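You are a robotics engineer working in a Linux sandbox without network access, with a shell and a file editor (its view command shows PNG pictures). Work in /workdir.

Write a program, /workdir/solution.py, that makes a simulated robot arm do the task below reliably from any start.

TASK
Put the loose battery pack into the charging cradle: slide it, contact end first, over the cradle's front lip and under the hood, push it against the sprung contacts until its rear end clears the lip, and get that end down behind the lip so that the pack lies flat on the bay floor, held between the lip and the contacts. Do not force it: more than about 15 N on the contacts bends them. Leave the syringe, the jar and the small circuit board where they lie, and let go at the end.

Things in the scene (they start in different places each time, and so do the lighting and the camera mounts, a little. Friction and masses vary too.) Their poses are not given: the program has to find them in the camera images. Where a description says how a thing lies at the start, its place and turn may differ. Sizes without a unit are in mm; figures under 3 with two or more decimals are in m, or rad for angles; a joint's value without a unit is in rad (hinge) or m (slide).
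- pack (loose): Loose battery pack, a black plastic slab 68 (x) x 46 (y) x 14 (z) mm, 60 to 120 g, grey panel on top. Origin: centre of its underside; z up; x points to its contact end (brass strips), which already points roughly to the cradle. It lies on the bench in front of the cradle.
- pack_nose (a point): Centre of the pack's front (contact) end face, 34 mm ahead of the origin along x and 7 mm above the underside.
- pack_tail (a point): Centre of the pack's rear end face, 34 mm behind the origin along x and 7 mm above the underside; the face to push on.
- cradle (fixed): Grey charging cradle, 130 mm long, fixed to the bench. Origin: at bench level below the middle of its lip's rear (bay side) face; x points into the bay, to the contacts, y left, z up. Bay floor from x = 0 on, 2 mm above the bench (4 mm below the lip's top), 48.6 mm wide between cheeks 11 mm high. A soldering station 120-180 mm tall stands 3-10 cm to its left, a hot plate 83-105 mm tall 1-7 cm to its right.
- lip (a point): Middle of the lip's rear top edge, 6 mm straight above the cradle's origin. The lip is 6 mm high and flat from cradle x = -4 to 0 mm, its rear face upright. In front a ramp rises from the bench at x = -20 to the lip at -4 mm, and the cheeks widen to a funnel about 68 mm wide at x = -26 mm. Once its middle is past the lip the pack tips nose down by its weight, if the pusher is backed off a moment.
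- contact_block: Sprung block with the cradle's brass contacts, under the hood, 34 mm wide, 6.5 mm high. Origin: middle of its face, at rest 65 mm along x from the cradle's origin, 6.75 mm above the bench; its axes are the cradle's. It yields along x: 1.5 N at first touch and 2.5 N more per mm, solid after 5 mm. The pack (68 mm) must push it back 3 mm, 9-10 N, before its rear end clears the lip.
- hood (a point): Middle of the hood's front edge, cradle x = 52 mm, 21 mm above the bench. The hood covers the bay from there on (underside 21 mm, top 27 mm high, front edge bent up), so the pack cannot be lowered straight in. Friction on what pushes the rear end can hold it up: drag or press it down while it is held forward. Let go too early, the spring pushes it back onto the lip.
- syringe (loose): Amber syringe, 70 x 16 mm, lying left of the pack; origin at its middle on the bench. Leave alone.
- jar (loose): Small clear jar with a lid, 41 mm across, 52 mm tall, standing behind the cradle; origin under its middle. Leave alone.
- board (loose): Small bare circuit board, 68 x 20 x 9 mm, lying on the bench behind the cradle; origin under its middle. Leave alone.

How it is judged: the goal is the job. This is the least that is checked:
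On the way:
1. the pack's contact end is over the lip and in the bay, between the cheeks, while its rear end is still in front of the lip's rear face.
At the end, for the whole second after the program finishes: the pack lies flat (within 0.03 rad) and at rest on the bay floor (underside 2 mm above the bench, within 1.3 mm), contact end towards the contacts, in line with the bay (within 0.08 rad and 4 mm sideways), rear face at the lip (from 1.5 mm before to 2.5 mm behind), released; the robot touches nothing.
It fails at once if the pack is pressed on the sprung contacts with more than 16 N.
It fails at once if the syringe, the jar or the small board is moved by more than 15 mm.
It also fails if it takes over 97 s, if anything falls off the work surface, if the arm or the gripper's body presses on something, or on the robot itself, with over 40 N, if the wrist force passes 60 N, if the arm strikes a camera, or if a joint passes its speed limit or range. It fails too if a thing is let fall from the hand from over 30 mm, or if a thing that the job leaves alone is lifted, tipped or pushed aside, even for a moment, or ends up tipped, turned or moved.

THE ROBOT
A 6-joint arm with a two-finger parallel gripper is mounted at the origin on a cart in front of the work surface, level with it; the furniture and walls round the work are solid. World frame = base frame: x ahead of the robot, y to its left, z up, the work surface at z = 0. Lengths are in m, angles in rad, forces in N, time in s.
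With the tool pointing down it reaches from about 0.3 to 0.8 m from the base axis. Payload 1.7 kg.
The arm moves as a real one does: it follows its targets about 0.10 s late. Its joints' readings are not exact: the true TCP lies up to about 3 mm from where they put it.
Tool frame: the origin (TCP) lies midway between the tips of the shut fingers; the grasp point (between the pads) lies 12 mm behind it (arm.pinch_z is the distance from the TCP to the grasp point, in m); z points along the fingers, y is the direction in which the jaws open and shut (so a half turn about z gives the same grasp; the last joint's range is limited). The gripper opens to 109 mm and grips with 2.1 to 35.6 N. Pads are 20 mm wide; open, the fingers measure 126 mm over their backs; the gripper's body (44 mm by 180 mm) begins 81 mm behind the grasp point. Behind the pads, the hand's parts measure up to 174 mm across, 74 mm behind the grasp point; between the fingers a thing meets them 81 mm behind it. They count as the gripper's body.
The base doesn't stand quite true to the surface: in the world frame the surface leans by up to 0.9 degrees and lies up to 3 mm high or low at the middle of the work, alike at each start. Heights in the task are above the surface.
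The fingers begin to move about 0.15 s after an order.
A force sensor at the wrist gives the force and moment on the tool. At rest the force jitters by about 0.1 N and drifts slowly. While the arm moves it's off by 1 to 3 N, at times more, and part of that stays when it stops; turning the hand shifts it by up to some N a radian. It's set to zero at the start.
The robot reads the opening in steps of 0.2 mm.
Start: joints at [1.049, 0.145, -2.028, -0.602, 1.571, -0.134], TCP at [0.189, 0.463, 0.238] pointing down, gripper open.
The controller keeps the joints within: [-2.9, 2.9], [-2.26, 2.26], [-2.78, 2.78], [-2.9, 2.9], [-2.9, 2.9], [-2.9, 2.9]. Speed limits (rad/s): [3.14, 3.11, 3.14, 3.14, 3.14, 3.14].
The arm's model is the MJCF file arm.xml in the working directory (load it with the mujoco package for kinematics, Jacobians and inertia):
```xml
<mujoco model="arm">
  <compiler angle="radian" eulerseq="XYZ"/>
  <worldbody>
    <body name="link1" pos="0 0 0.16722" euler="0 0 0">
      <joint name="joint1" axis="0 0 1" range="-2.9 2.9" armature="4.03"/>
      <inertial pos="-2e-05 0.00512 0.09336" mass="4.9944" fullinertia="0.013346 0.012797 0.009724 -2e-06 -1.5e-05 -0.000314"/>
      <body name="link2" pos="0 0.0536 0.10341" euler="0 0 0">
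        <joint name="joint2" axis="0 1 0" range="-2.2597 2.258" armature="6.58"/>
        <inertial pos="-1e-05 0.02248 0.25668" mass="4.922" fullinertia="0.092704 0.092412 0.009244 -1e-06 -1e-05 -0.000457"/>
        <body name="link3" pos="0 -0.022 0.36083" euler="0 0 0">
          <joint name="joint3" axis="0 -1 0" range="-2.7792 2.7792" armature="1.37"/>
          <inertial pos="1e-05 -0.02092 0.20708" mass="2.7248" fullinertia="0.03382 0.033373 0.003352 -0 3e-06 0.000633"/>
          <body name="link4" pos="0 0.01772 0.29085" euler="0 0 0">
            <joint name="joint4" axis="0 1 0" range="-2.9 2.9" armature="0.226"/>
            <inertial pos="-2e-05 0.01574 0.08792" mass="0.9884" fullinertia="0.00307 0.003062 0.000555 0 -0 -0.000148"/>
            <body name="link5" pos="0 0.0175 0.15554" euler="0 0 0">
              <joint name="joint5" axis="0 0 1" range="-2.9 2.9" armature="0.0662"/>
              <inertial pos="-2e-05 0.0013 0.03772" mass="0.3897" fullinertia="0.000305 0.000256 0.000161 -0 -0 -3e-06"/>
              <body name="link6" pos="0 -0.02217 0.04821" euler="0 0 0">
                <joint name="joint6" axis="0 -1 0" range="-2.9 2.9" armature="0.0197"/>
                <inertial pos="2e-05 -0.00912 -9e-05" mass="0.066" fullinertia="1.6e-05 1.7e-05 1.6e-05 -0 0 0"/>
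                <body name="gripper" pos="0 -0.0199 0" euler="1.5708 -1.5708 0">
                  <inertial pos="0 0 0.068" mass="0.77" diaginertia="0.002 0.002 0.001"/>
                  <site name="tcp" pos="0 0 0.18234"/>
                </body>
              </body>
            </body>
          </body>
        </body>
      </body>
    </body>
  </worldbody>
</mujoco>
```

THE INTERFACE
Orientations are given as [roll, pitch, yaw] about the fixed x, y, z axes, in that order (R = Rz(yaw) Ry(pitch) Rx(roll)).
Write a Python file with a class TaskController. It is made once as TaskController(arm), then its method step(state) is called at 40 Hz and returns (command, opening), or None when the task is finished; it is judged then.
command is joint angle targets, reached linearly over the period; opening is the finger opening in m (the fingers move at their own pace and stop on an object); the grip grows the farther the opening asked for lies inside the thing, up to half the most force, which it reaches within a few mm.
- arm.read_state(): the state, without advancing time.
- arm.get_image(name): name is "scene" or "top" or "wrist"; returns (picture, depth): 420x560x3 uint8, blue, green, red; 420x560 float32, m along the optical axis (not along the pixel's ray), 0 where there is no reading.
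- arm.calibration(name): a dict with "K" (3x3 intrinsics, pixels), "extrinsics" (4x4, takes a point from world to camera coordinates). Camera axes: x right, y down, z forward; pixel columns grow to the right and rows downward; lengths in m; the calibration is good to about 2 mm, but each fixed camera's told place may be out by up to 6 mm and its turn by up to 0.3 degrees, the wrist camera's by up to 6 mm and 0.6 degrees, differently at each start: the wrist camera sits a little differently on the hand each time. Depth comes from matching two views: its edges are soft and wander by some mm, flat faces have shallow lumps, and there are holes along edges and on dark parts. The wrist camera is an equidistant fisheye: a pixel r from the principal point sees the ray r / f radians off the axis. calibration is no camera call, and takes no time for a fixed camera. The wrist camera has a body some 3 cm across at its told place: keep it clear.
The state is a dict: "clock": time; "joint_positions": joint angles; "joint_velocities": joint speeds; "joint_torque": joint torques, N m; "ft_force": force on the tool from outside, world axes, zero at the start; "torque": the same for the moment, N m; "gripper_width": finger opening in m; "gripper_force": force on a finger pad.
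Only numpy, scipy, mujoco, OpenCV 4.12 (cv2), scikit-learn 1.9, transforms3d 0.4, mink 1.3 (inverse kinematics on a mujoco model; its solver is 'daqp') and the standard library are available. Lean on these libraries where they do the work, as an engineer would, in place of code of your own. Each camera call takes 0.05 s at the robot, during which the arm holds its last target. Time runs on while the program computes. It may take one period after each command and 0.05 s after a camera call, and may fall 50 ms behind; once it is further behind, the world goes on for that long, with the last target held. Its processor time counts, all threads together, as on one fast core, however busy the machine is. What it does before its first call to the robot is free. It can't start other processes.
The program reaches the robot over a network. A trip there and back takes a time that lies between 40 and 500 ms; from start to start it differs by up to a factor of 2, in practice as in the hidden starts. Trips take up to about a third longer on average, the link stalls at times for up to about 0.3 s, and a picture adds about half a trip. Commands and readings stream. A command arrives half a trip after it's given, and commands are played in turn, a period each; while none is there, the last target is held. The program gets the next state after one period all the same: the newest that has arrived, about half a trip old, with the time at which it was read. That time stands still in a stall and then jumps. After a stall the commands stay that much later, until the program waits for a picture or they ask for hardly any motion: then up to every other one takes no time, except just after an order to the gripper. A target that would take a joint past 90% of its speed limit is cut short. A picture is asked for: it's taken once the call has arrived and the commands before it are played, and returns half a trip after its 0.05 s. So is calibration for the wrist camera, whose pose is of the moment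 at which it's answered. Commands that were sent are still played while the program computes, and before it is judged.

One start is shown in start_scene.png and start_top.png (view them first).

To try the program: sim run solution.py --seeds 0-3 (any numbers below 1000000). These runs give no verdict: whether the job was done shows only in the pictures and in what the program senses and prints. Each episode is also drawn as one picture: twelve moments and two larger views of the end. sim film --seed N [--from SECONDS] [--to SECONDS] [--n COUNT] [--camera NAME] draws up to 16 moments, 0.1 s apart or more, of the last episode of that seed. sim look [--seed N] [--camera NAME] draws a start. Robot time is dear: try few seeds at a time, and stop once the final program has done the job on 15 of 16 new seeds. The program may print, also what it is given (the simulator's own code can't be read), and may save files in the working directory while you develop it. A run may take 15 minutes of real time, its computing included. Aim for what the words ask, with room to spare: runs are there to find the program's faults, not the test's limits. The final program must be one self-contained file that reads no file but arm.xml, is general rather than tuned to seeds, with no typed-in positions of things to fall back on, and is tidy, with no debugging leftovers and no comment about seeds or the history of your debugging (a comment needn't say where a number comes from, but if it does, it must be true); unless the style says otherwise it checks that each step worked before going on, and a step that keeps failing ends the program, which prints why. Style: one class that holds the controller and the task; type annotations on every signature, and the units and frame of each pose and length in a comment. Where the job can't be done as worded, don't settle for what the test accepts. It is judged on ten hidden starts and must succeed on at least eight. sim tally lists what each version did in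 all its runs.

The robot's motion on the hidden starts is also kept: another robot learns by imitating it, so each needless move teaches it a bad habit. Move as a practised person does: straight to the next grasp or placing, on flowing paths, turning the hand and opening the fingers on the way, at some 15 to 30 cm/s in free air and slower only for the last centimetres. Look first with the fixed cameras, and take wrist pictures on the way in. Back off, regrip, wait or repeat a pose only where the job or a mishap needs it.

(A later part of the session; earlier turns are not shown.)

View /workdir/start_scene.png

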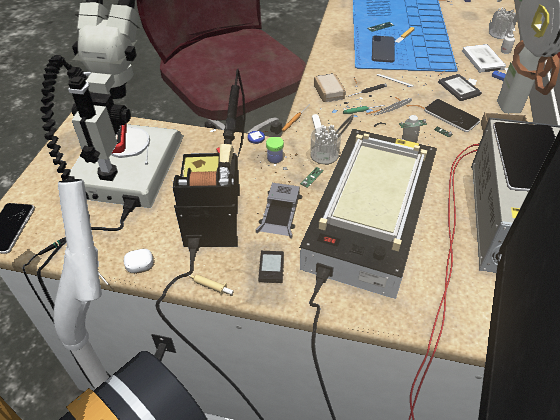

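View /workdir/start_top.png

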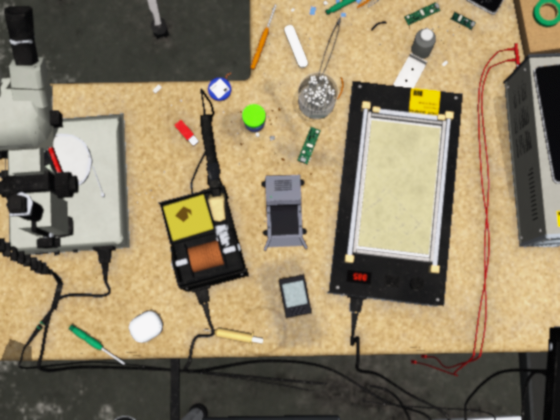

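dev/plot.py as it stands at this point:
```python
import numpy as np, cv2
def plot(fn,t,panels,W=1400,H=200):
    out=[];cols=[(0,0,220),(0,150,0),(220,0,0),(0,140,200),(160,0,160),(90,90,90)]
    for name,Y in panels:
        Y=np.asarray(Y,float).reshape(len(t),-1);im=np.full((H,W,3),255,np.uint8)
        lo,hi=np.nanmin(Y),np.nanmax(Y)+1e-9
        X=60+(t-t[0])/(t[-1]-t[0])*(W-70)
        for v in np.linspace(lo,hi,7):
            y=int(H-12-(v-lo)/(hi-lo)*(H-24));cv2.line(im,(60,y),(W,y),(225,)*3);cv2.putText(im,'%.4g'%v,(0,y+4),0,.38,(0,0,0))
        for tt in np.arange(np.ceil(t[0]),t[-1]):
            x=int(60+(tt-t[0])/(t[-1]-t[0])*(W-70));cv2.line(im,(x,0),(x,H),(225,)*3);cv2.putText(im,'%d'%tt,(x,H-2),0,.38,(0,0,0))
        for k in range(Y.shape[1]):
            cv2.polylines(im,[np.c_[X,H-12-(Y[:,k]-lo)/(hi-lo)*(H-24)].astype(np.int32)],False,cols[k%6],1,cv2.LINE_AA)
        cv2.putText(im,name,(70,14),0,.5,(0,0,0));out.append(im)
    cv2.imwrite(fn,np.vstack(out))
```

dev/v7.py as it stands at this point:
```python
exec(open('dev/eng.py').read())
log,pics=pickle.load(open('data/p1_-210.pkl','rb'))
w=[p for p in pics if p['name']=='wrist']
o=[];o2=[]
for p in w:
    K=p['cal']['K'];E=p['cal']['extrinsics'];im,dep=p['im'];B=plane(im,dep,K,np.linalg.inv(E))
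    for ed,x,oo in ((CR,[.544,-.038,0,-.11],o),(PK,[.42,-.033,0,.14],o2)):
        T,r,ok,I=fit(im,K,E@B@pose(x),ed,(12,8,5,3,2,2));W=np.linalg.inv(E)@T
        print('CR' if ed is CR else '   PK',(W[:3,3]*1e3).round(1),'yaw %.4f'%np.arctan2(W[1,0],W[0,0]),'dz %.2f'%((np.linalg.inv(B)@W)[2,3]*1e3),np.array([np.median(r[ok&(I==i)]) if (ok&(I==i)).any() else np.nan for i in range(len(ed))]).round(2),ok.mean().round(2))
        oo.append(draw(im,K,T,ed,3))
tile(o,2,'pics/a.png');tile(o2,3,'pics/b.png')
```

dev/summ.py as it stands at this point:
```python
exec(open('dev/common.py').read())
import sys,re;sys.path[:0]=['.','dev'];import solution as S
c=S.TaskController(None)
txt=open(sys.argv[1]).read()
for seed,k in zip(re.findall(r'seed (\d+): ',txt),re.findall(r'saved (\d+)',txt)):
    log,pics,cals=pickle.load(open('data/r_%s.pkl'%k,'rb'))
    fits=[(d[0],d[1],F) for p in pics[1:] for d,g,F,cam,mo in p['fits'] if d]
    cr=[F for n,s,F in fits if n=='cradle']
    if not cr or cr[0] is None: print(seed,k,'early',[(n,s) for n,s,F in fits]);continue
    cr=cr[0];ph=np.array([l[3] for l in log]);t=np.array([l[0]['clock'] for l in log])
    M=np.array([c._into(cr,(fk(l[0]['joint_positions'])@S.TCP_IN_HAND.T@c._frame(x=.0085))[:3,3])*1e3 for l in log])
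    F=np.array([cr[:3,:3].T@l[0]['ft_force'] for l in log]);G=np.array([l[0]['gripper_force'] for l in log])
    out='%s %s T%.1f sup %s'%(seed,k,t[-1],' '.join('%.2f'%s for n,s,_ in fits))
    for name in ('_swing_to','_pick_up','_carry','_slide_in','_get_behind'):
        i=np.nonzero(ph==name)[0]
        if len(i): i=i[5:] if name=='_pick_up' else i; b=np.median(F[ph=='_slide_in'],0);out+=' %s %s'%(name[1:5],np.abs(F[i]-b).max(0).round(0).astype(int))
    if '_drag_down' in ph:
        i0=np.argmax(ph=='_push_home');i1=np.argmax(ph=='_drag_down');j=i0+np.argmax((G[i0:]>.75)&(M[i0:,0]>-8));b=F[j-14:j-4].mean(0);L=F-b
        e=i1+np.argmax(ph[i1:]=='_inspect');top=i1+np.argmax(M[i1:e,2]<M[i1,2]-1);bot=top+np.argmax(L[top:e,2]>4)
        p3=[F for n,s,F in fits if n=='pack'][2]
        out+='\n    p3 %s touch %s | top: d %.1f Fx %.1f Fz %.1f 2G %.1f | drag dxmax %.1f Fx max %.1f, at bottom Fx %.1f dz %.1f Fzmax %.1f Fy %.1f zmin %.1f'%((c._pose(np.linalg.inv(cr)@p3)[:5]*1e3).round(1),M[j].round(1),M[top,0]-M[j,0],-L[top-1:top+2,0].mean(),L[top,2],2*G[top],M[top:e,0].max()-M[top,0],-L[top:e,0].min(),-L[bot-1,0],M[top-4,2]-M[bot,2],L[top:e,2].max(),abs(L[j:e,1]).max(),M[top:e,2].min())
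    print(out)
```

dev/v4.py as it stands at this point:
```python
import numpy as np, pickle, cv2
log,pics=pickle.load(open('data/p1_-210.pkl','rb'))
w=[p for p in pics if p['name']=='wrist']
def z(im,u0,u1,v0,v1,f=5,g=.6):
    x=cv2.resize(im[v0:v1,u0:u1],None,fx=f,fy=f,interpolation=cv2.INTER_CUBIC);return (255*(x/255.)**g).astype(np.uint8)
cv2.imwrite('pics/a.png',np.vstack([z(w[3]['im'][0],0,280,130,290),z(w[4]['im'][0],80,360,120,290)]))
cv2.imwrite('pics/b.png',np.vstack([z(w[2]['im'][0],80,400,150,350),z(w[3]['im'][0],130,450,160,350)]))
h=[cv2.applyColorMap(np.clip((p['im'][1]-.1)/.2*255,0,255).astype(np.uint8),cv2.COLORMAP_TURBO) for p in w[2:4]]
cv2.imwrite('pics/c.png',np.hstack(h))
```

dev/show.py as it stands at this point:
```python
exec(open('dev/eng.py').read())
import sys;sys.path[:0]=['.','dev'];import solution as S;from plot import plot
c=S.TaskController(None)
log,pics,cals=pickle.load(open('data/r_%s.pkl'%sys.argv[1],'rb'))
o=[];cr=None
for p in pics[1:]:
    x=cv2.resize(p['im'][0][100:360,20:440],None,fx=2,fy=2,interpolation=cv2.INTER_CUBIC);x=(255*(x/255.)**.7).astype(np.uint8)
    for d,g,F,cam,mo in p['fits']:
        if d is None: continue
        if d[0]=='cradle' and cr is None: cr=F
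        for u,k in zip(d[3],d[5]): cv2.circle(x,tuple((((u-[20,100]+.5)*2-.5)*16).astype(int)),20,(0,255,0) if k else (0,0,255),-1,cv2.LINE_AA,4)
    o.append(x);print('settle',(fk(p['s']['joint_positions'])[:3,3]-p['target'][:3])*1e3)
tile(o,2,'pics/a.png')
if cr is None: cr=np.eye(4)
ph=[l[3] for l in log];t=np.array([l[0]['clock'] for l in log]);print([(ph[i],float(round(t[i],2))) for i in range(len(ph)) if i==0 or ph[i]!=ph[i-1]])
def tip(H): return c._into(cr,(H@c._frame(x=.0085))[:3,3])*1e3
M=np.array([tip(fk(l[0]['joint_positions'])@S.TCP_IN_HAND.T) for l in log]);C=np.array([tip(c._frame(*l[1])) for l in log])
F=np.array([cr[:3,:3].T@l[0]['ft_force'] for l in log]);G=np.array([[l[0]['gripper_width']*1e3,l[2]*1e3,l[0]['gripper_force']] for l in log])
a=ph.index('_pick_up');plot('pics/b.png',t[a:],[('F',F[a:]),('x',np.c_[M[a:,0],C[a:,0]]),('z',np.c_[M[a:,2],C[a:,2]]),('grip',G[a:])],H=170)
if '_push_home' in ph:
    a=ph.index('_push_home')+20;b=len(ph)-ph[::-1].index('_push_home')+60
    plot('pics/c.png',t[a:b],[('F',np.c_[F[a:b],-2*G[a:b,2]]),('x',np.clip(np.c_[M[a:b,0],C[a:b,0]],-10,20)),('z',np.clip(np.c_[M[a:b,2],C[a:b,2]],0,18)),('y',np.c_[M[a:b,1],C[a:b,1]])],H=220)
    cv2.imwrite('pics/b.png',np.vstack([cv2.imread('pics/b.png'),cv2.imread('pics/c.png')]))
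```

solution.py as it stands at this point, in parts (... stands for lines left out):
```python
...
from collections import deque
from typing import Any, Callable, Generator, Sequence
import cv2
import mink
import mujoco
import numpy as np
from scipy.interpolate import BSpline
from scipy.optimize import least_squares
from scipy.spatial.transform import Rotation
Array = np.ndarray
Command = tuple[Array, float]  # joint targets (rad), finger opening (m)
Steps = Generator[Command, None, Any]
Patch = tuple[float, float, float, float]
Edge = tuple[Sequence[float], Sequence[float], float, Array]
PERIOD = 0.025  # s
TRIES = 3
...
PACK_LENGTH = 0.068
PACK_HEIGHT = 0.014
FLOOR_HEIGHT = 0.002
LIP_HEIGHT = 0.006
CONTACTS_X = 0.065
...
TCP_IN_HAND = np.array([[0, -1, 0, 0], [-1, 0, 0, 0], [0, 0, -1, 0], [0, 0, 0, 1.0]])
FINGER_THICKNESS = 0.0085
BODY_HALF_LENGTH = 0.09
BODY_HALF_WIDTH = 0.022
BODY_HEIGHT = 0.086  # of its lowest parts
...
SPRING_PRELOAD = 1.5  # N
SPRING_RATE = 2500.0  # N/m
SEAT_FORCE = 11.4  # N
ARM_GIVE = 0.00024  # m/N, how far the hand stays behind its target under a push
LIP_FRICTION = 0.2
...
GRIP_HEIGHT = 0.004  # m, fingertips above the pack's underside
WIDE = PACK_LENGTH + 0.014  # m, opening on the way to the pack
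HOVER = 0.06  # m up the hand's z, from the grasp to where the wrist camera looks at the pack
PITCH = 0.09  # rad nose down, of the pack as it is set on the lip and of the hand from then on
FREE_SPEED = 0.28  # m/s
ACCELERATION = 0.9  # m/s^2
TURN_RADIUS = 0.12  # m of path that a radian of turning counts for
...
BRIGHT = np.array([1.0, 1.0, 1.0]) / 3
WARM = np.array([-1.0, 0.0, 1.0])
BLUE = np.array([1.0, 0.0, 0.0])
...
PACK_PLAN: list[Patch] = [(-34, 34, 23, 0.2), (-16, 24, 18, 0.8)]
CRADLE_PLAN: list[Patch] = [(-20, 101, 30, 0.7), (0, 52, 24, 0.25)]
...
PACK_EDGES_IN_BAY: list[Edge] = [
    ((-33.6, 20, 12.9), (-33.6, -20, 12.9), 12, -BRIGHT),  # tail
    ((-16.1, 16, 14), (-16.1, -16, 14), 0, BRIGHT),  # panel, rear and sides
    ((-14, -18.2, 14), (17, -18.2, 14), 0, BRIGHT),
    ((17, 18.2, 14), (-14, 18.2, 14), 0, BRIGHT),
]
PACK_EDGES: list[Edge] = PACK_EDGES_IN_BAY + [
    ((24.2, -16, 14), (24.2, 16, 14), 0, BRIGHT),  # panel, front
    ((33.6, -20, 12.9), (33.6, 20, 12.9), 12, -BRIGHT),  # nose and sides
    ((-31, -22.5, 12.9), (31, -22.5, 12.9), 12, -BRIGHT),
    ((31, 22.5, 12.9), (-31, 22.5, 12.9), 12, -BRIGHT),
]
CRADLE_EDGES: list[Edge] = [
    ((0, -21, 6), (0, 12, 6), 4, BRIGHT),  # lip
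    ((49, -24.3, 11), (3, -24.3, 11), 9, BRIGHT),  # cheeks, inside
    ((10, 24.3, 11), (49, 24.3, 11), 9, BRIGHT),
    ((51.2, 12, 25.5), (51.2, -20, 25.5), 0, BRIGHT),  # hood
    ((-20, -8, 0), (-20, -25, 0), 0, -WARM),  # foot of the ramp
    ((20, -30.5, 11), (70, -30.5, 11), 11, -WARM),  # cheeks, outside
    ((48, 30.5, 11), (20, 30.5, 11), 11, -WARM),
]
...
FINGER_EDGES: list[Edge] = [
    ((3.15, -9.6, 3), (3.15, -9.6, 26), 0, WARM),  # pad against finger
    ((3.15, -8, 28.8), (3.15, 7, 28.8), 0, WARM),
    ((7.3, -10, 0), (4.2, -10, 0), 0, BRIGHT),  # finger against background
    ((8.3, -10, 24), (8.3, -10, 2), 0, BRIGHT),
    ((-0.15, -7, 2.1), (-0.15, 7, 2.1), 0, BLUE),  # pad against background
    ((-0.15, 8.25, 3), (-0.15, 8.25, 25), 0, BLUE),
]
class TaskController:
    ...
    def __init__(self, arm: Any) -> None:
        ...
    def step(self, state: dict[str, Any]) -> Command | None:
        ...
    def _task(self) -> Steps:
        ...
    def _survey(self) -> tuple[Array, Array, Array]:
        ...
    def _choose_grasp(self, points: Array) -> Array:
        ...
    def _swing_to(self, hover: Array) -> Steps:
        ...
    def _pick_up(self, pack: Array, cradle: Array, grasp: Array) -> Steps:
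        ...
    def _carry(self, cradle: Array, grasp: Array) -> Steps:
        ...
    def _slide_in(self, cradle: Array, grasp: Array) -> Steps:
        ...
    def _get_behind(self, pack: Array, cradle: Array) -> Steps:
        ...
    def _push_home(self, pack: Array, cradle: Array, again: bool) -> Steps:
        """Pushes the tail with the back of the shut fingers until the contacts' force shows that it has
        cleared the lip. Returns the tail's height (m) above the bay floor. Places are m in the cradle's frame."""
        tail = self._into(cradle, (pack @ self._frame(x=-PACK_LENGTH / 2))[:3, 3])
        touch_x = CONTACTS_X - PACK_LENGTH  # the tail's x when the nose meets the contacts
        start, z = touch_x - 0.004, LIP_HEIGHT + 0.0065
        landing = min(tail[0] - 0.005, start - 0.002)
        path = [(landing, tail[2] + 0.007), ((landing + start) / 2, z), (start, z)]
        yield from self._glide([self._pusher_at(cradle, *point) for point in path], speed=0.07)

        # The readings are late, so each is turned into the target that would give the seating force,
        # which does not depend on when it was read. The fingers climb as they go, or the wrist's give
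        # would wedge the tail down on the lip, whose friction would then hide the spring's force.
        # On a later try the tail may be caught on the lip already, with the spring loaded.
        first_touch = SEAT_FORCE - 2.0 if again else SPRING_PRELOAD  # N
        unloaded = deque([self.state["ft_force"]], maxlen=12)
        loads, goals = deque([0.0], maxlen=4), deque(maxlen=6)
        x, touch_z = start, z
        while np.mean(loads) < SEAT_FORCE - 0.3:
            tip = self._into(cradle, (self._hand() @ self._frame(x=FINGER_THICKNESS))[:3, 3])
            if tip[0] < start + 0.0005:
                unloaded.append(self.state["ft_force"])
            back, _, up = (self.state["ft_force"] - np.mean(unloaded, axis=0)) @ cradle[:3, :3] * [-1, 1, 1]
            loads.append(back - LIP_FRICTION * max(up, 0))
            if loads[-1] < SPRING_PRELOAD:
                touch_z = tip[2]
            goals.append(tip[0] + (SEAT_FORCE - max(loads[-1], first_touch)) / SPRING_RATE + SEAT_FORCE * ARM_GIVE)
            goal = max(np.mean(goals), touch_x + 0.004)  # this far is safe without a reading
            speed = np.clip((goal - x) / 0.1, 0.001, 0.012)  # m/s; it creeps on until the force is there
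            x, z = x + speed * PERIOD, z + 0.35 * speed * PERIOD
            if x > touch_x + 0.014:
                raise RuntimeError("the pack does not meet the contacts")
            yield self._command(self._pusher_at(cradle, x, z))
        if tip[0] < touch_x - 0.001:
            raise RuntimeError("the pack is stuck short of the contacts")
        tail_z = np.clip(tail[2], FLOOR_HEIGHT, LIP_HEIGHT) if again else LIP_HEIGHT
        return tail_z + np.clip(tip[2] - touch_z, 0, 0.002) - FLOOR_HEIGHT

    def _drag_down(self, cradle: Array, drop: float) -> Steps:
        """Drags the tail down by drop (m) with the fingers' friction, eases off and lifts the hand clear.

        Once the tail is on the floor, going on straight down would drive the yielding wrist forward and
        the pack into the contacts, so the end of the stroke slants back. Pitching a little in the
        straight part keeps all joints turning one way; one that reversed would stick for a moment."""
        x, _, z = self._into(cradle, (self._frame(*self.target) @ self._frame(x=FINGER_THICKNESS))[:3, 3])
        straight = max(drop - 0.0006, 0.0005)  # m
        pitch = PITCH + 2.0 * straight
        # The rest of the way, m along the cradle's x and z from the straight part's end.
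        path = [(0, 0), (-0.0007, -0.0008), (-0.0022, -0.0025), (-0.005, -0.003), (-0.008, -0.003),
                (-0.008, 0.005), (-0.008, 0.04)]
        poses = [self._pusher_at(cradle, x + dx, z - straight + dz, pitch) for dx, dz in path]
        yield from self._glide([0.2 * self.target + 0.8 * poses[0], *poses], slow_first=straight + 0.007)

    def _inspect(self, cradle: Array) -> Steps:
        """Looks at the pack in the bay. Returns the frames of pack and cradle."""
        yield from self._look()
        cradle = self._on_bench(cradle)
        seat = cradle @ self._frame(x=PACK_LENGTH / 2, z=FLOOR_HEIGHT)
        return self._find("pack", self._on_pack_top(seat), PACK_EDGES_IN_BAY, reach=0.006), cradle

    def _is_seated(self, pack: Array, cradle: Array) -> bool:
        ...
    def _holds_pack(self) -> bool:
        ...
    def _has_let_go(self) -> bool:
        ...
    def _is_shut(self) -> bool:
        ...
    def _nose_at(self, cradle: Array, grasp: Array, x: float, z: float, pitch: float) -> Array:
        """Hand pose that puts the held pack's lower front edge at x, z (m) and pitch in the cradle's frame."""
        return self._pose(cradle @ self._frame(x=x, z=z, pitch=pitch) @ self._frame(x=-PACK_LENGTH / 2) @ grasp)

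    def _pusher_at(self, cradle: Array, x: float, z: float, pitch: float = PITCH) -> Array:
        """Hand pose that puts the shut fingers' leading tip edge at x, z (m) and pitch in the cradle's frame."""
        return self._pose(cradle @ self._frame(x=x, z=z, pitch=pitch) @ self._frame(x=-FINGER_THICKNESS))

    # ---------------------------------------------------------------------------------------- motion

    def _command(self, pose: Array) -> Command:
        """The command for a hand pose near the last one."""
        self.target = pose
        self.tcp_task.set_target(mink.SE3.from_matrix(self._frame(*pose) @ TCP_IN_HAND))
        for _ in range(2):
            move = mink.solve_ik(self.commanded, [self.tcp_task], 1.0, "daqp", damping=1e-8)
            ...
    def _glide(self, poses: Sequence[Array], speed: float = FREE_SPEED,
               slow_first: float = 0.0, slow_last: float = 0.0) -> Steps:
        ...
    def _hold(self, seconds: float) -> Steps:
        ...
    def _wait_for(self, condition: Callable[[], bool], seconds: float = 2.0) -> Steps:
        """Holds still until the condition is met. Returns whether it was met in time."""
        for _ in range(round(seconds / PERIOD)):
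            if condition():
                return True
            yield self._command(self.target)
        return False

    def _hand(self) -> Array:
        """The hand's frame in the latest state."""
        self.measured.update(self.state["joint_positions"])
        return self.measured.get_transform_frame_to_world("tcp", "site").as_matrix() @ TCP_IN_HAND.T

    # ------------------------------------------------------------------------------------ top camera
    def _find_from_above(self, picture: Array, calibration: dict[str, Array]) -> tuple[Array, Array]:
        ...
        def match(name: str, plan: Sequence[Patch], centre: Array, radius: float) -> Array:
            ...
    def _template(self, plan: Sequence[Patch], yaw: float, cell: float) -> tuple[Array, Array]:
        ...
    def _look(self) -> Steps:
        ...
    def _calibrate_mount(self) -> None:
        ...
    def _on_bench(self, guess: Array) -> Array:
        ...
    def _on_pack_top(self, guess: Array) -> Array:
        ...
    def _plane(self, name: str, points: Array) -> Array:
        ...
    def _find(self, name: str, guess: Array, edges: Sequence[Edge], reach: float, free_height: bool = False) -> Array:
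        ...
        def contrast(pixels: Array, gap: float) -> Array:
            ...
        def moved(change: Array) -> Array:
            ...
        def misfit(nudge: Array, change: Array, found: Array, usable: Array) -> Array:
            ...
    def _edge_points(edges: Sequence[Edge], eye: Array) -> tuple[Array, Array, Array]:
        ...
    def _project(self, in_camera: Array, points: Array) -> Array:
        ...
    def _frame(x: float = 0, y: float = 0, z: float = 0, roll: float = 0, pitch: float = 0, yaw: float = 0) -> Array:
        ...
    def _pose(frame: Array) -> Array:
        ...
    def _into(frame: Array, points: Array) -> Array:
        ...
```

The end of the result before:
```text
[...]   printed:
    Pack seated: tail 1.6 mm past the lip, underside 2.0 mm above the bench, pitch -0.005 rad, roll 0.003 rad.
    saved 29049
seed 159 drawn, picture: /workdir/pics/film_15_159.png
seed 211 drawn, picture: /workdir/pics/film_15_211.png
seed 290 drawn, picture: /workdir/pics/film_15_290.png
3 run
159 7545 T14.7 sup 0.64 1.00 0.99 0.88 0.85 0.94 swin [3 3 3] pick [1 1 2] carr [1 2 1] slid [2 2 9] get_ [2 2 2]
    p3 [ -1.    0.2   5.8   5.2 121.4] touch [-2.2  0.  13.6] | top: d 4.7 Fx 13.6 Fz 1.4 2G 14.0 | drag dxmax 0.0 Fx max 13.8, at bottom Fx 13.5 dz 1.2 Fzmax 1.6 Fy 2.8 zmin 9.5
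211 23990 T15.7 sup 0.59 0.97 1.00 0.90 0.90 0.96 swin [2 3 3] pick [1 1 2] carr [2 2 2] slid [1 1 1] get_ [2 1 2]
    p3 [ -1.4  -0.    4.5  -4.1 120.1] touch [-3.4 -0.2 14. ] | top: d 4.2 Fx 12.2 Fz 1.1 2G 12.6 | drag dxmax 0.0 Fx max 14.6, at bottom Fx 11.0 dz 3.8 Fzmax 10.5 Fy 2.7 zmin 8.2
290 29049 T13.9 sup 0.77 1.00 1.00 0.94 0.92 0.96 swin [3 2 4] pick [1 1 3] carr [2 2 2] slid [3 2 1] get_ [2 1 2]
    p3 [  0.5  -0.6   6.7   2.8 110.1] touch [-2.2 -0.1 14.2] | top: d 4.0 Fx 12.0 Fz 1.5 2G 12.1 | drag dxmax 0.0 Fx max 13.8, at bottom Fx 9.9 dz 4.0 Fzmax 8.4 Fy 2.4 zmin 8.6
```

```bash
cd /workdir; python dev/show.py 7545
```

View /workdir/pics/b.png

View /workdir/pics/film_15_211.png

```text
settle [ 1.7445 -0.8399  1.1245]
settle [0.7288 0.472  1.2643]
settle [ 1.147  -0.2202  0.9874]
settle [0.5149 0.6636 1.1471]
[('_swing_to', 0.0), ('_pick_up', 3.78), ('_carry', 5.42), ('_slide_in', 6.57), ('_get_behind', 8.52), ('_push_home', 9.89), ('_drag_down', 13.32), ('_inspect', 14.41), ('', 14.66)]
```

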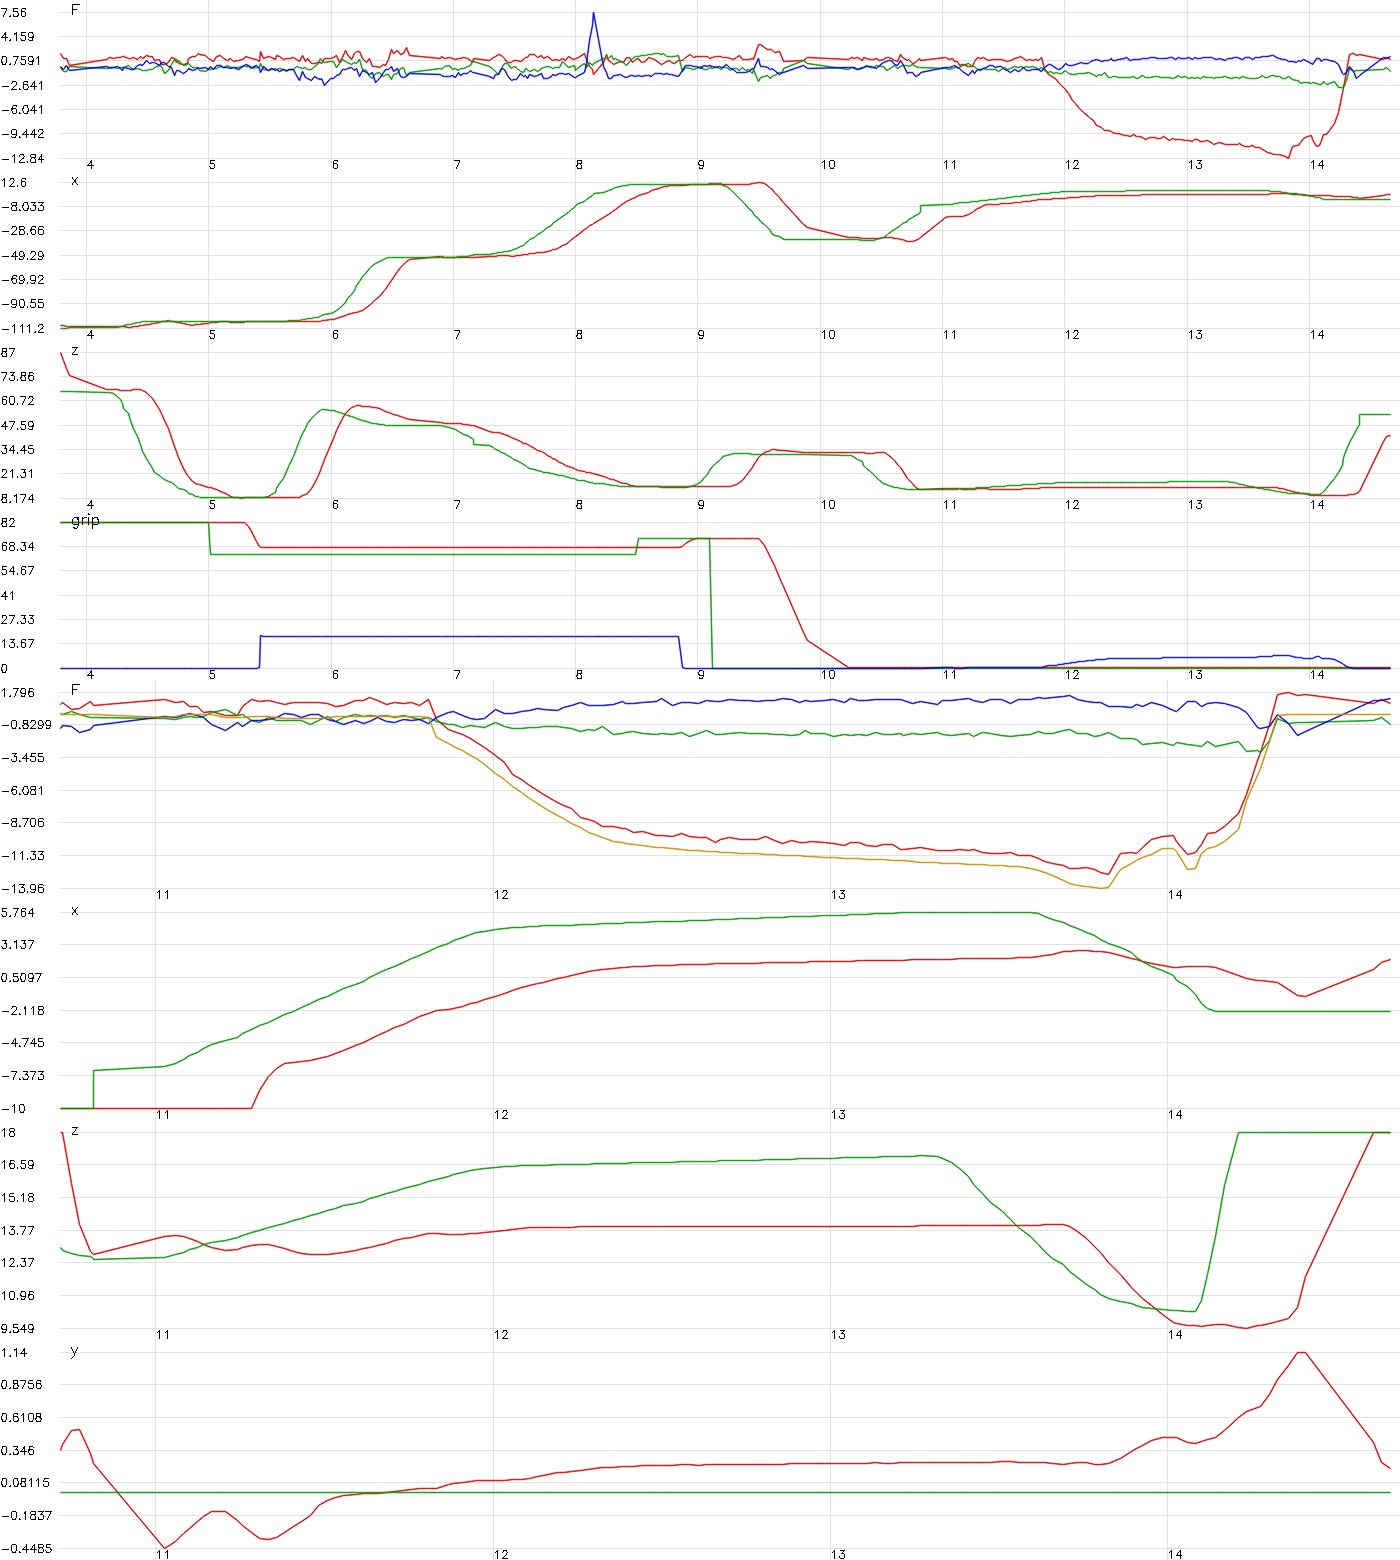

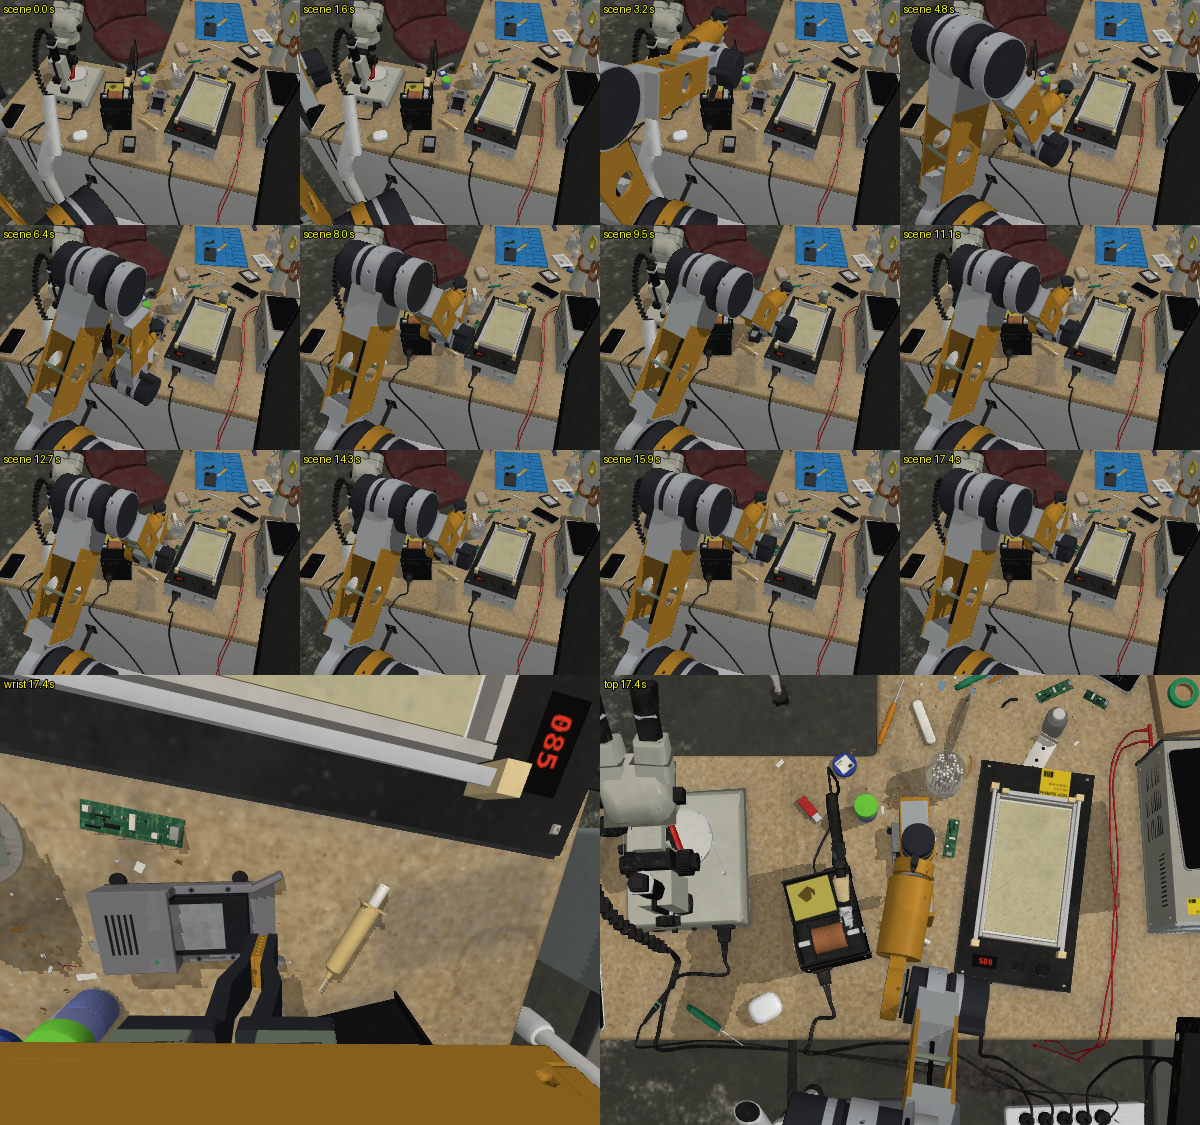

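```bash
cd /workdir; cat > dev/v13.py <<'E'
exec(open('dev/eng.py').read())
import sys;sys.path[:0]=['.','dev'];from plot import plot
ims=[]
for key in sys.argv[1:]:
    log,pics,cals=pickle.load(open('data/r_%s.pkl'%key,'rb'))
    ph=[l[3] for l in log];a=ph.index('_push_home')+20;b=ph.index('_inspect');i=ph.index('_drag_down')
    t=np.arange(len(log))*.025;q=np.array([l[0]['joint_positions'] for l in log]);Q=np.array([l[4] for l in log]);tau=np.array([l[0]['joint_torque'] for l in log]);F=np.array([l[0]['ft_force'] for l in log])
    def bias(q): dd.qpos[:]=q;mujoco.mj_forward(m,dd);return dd.qfrc_bias.copy()
    tg=np.array([bias(x) for x in q]);print((Q[i]-q[i])*1e3)
    Qd=np.r_[np.repeat(Q[:1],12,0),Q[:-12]];P=[]
    for j in (1,2,3): P+=[('q%d mrad'%(j+1),np.clip((np.c_[q[a:b,j],Qd[a:b,j]]-q[i,j])*1e3,-20,25)),('tau',(tau-tg)[a:b,j])]
    plot('pics/a.png',t[a:b],[('F',F[a:b])]+P,H=150,W=800);ims.append(cv2.imread('pics/a.png'))
cv2.imwrite('pics/a.png',np.hstack(ims))
E
python dev/v13.py 7545 29049
```

View /workdir/pics/a.png

```text
[ 0.7032 -1.8691  4.8248 -3.3933  1.0632  0.0219]
[ 0.2758 -0.5888  4.6793 -3.3203  0.7242  0.0018]
```

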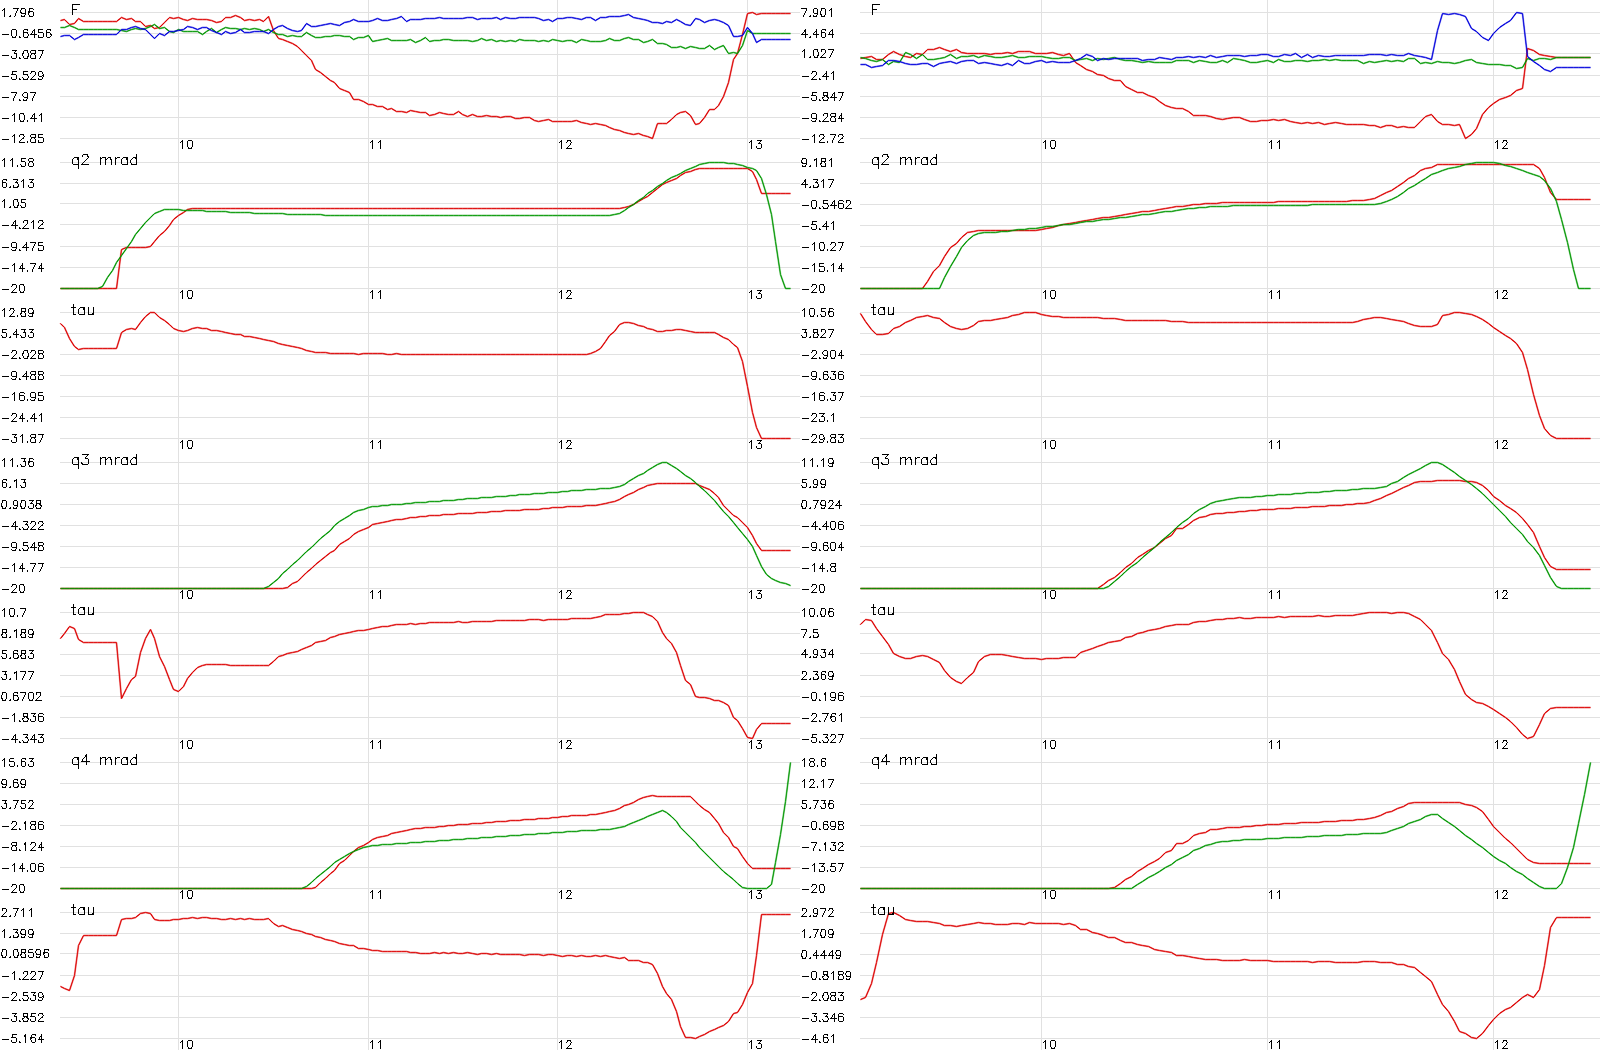

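```bash
cd /workdir; python - <<'E'
s=open('solution.py').read()
def rep(a,b):
    global s
    assert s.count(a)==1,a
    s=s.replace(a,b)
def between(a,b,new):
    global s
    i=s.index(a);j=s.index(b,i);s=s[:i]+new+s[j:]
rep("LIP_HEIGHT + 0.0065\n","LIP_HEIGHT + 0.007\n")
rep("        x, touch_z = start, z\n","        x, touch_z, climb = start, z, min(0.35, self._steepest_climb(cradle))\n")
rep("z + 0.35 * speed * PERIOD","z + climb * speed * PERIOD")
rep("tip = self._into(cradle, (self._hand() @ self._frame(x=FINGER_THICKNESS))[:3, 3])","tip = self._tip(cradle, self._hand())")
between("        x, _, z = self._into(cradle, (self._frame(*self.target)","    def _inspect",'''        aim = self._tip(cradle, self._frame(*self.target))
        give = np.clip(aim - self._tip(cradle, self._hand()), 0, 0.005)[[0, 2]]  # m along the cradle's x and z
        straight = max(drop - 0.0006, 0.0005)  # m
        # From the straight part's end: the share of the give taken back, and m along the cradle's x and z.
        path = [(0, 0, 0), (0.22, 0, -0.0003), (0.7, 0, -0.0011), (1, -0.0017, -0.0015), (1, -0.005, -0.0015),
                (1, -0.005, 0.007), (1, -0.005, 0.042)]
        places = [aim[[0, 2]] - share * give + [dx, dz - straight] for share, dx, dz in path]
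        poses = [self._pusher_at(cradle, x, z, PITCH + 2.0 * straight) for x, z in places]
        yield from self._glide([0.2 * self.target + 0.8 * poses[0], *poses], slow_first=straight + 0.007)

''')
rep('''    # ---------------------------------------------------------------------------------------- motion
''','''    def _tip(self, cradle: Array, hand: Array) -> Array:
        """The shut fingers' leading tip edge, m in the cradle's frame."""
        return self._into(cradle, hand[:3, 3] + FINGER_THICKNESS * hand[:3, 0])

    # ---------------------------------------------------------------------------------------- motion
''')
rep('''    def _hand(self) -> Array:''','''    def _steepest_climb(self, cradle: Array) -> float:
        """Rise per length along the cradle's x beyond which the shoulder joint would turn back."""
        tcp = self.commanded.get_transform_frame_to_world("tcp", "site").as_matrix()
        shoulder_rates = np.linalg.inv(self.commanded.get_frame_jacobian("tcp", "site"))[1, :3]  # rad/m, tool axes
        ahead, _, up = shoulder_rates @ tcp[:3, :3].T @ cradle[:3, :3]
        return -ahead / up

    def _hand(self) -> Array:''')
open('solution.py','w').write(s)
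E
python - <<'E'
import sys;sys.path.insert(0,'.');import solution as S,numpy as np
c=S.TaskController(None);c.commanded.update(np.array([-0.2,0.78,-2.02,-1.14,1.56,1.48]))
for x in (.52,.55,.6,.65):
  for yaw in (-.12,.12):
    cr=c._frame(x,-.04,yaw=yaw)
    for i in range(5): c._command(c._pusher_at(cr,-.007,.013))
    print(x,yaw,round(c._steepest_climb(cr),3))
E
cat dev/run.py > dev/sab1.py; cat >> dev/sab1.py <<'E'
T0=TaskController
class TaskController(T0):
    n=0
    def _drag_down(self,cradle,drop):
        self.n+=1
        if self.n==1:   # leave the tail caught but high
            a=self._tip(cradle,self._frame(*self.target));g=a-self._tip(cradle,self._hand())
            yield from self._glide([self._pusher_at(cradle,a[0],a[2]-.0018,.094)],speed=.015)
            yield from self._glide([self._pusher_at(cradle,a[0]-g[0]-.004,a[2]-.0018-g[2],.094)],speed=.015)
            yield from self._glide([self._pusher_at(cradle,-.004,.05,.094)])
        else: yield from super()._drag_down(cradle,drop)
E
cat dev/run.py > dev/sab2.py; cat >> dev/sab2.py <<'E'
T0=TaskController
class TaskController(T0):
    n=0
    def _drag_down(self,cradle,drop):
        self.n+=1
        if self.n==1:   # let the spring push the pack back onto the lip
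            a=self._tip(cradle,self._frame(*self.target))
            yield from self._glide([self._pusher_at(cradle,-.008,a[2]-.001)],speed=.015)
            yield from self._glide([self._pusher_at(cradle,-.008,.05)])
        else: yield from super()._drag_down(cradle,drop)
E
sed -i "s/b=len(ph)-ph\[::-1\].index('_push_home')+60/b=len(ph)/" dev/show.py
sim run dev/sab1.py --seeds 159 | tee /tmp/o | grep -v "sup "; python dev/show.py $(grep saved /tmp/o | awk '{print $2}') >/dev/null; cp pics/c.png pics/c1.png;  sim run dev/sab2.py --seeds 1 | tee /tmp/o | grep -v "sup "; python dev/show.py $(grep saved /tmp/o | awk '{print $2}') > /dev/null; python -c "
import cv2,numpy as np
cv2.imwrite('pics/c.png',np.vstack([cv2.imread('pics/c1.png')[:660],cv2.imread('pics/c.png')[:660]]))"
```

View /workdir/pics/c.png

```text
0.52 -0.12 0.269
0.52 0.12 0.258
0.55 -0.12 0.359
0.55 0.12 0.347
0.6 -0.12 0.517
0.6 0.12 0.504
0.65 -0.12 0.7
0.65 0.12 0.685
seed 159: ran (20.46 s, 0.28 s of it while the program computed)
  peaks (forces smoothed over 0.04 s; joint_speed as a share of its limit): {'wrist_N': 12.78, 'joint_speed': 0.45}
  printed:
    Pack not seated: tail 0.7 mm past the lip, underside 3.1 mm above the bench, pitch 0.029 rad, roll 0.014 rad.
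    Pack seated: tail -0.0 mm past the lip, underside 2.3 mm above the bench, pitch 0.004 rad, roll -0.012 rad.
    saved 7545
seed 159 drawn, picture: /workdir/pics/film_16_159.png
1 run
seed 1: ran (19.85 s, 0.28 s of it while the program computed)
  peaks (forces smoothed over 0.04 s; joint_speed as a share of its limit): {'wrist_N': 13.57, 'joint_speed': 0.42}
  printed:
    Pack not seated: tail -2.5 mm past the lip, underside 4.2 mm above the bench, pitch 0.063 rad, roll 0.015 rad.
    Pack seated: tail 0.6 mm past the lip, underside 2.4 mm above the bench, pitch 0.004 rad, roll -0.002 rad.
    saved 7327
seed 1 drawn, picture: /workdir/pics/film_17_1.png
1 run
```

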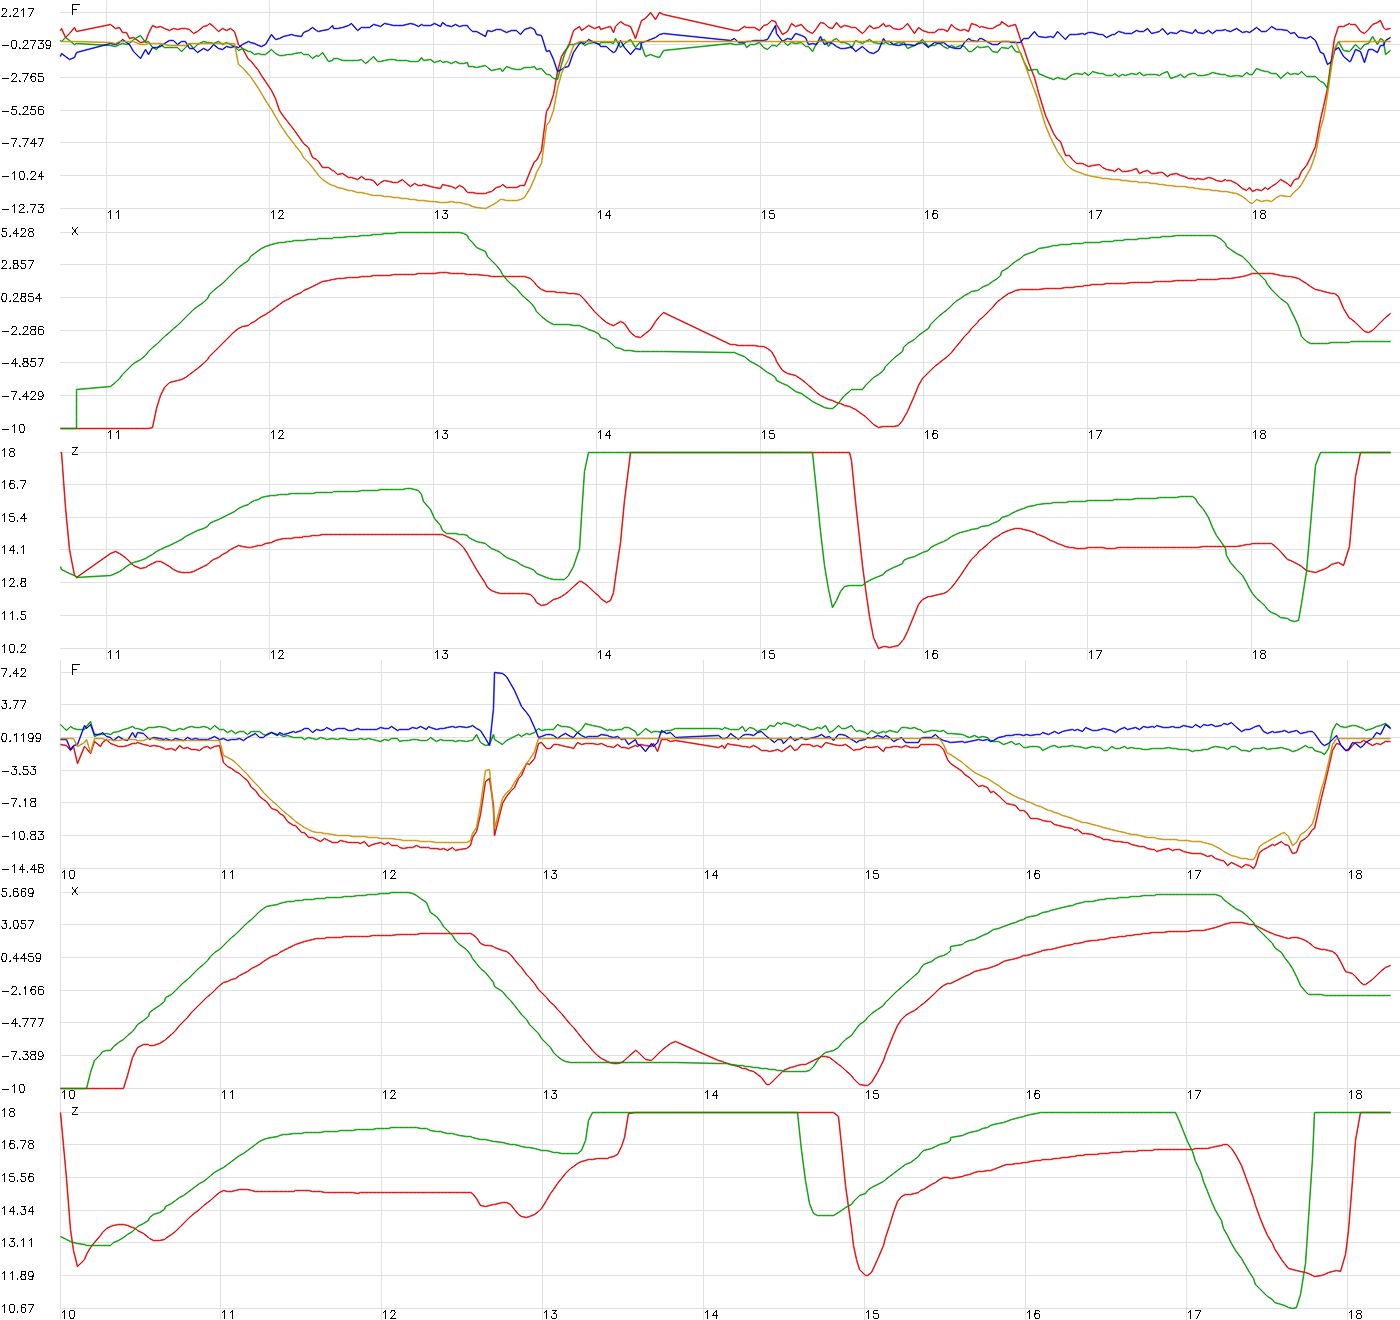

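```bash
cd /workdir; sim run dev/run.py --seeds 3,106,162,183,190 > /tmp/o; grep -v "sup \|drawn\|printed" /tmp/o; python dev/summ.py /tmp/o
```

```text
seed 3: ran (15.72 s, 0.29 s of it while the program computed)
  peaks (forces smoothed over 0.04 s; joint_speed as a share of its limit): {'wrist_N': 18.56, 'joint_speed': 0.42}
    Pack seated: tail 0.6 mm past the lip, underside 2.3 mm above the bench, pitch -0.010 rad, roll 0.003 rad.
    saved 6344
seed 106: ran (16.52 s, 0.31 s of it while the program computed)
  peaks (forces smoothed over 0.04 s; joint_speed as a share of its limit): {'wrist_N': 16.44, 'joint_speed': 0.37}
    Pack seated: tail 0.5 mm past the lip, underside 2.1 mm above the bench, pitch -0.003 rad, roll -0.002 rad.
    saved 49425
seed 162: ran (15.93 s, 0.32 s of it while the program computed)
  peaks (forces smoothed over 0.04 s; joint_speed as a share of its limit): {'wrist_N': 17.04, 'joint_speed': 0.46}
    Pack seated: tail -0.1 mm past the lip, underside 2.2 mm above the bench, pitch -0.002 rad, roll 0.002 rad.
    saved 7911
seed 183: ran (16.48 s, 0.29 s of it while the program computed)
  peaks (forces smoothed over 0.04 s; joint_speed as a share of its limit): {'wrist_N': 20.76, 'joint_speed': 0.44}
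    Pack seated: tail 1.2 mm past the lip, underside 2.0 mm above the bench, pitch -0.004 rad, roll 0.002 rad.
    saved 25847
seed 190: ran (16.07 s, 0.25 s of it while the program computed)
  peaks (forces smoothed over 0.04 s; joint_speed as a share of its limit): {'wrist_N': 15.94, 'joint_speed': 0.38}
    Pack seated: tail 0.0 mm past the lip, underside 2.1 mm above the bench, pitch -0.002 rad, roll 0.005 rad.
    saved 46881
5 run
3 6344 T14.0 sup 1.00 1.00 1.00 0.81 0.92 0.96 swin [2 1 3] pick [1 1 1] carr [1 1 2] slid [1 1 1] get_ [2 1 3]
    p3 [  0.7  -1.4   7.7 -10.7 109.1] touch [-2.2 -0.1 14.9] | top: d 4.1 Fx 12.1 Fz 1.9 2G 12.3 | drag dxmax 0.0 Fx max 15.1, at bottom Fx 10.0 dz 4.3 Fzmax 12.2 Fy 2.8 zmin 9.4
106 49425 T14.7 sup 0.99 0.99 1.00 0.95 0.92 0.96 swin [2 2 3] pick [1 1 2] carr [2 1 2] slid [2 2 1] get_ [2 1 3]
    p3 [  0.7  -0.9   7.2  -9.  112.7] touch [-2.  -0.2 14.6] | top: d 3.9 Fx 12.1 Fz 1.5 2G 12.5 | drag dxmax 0.0 Fx max 14.1, at bottom Fx 10.2 dz 4.1 Fzmax 9.6 Fy 2.9 zmin 8.7
162 7911 T14.2 sup 1.00 1.00 0.99 0.88 0.90 0.94 swin [2 2 2] pick [1 1 2] carr [3 1 1] slid [1 1 1] get_ [2 1 1]
    p3 [  0.5  -0.3   6.8  -5.  112.9] touch [-2.4 -0.6 14.6] | top: d 3.9 Fx 12.4 Fz 0.9 2G 12.2 | drag dxmax 0.0 Fx max 14.5, at bottom Fx 10.0 dz 3.8 Fzmax 10.1 Fy 3.3 zmin 8.2
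183 25847 T14.7 sup 1.00 1.00 1.00 0.88 0.92 0.96 swin [3 2 3] pick [1 1 2] carr [1 1 2] slid [2 1 6] get_ [2 1 8]
    p3 [ 0.9 -1.4  8.4 -0.  60.5] touch [-0.8 -0.  14.9] | top: d 4.0 Fx 12.4 Fz 1.4 2G 12.5 | drag dxmax 0.0 Fx max 16.6, at bottom Fx 10.5 dz 4.0 Fzmax 14.0 Fy 2.7 zmin 9.6
190 46881 T14.3 sup 1.00 0.98 0.94 0.86 0.94 0.96 swin [2 3 2] pick [1 1 2] carr [2 2 1] slid [1 1 1] get_ [1 1 3]
    p3 [  0.7  -1.8   6.8  -7.4 109.4] touch [-2.5 -0.2 14.7] | top: d 4.0 Fx 12.3 Fz 1.7 2G 12.4 | drag dxmax 0.0 Fx max 13.7, at bottom Fx 10.4 dz 4.0 Fzmax 10.0 Fy 2.6 zmin 8.4
```

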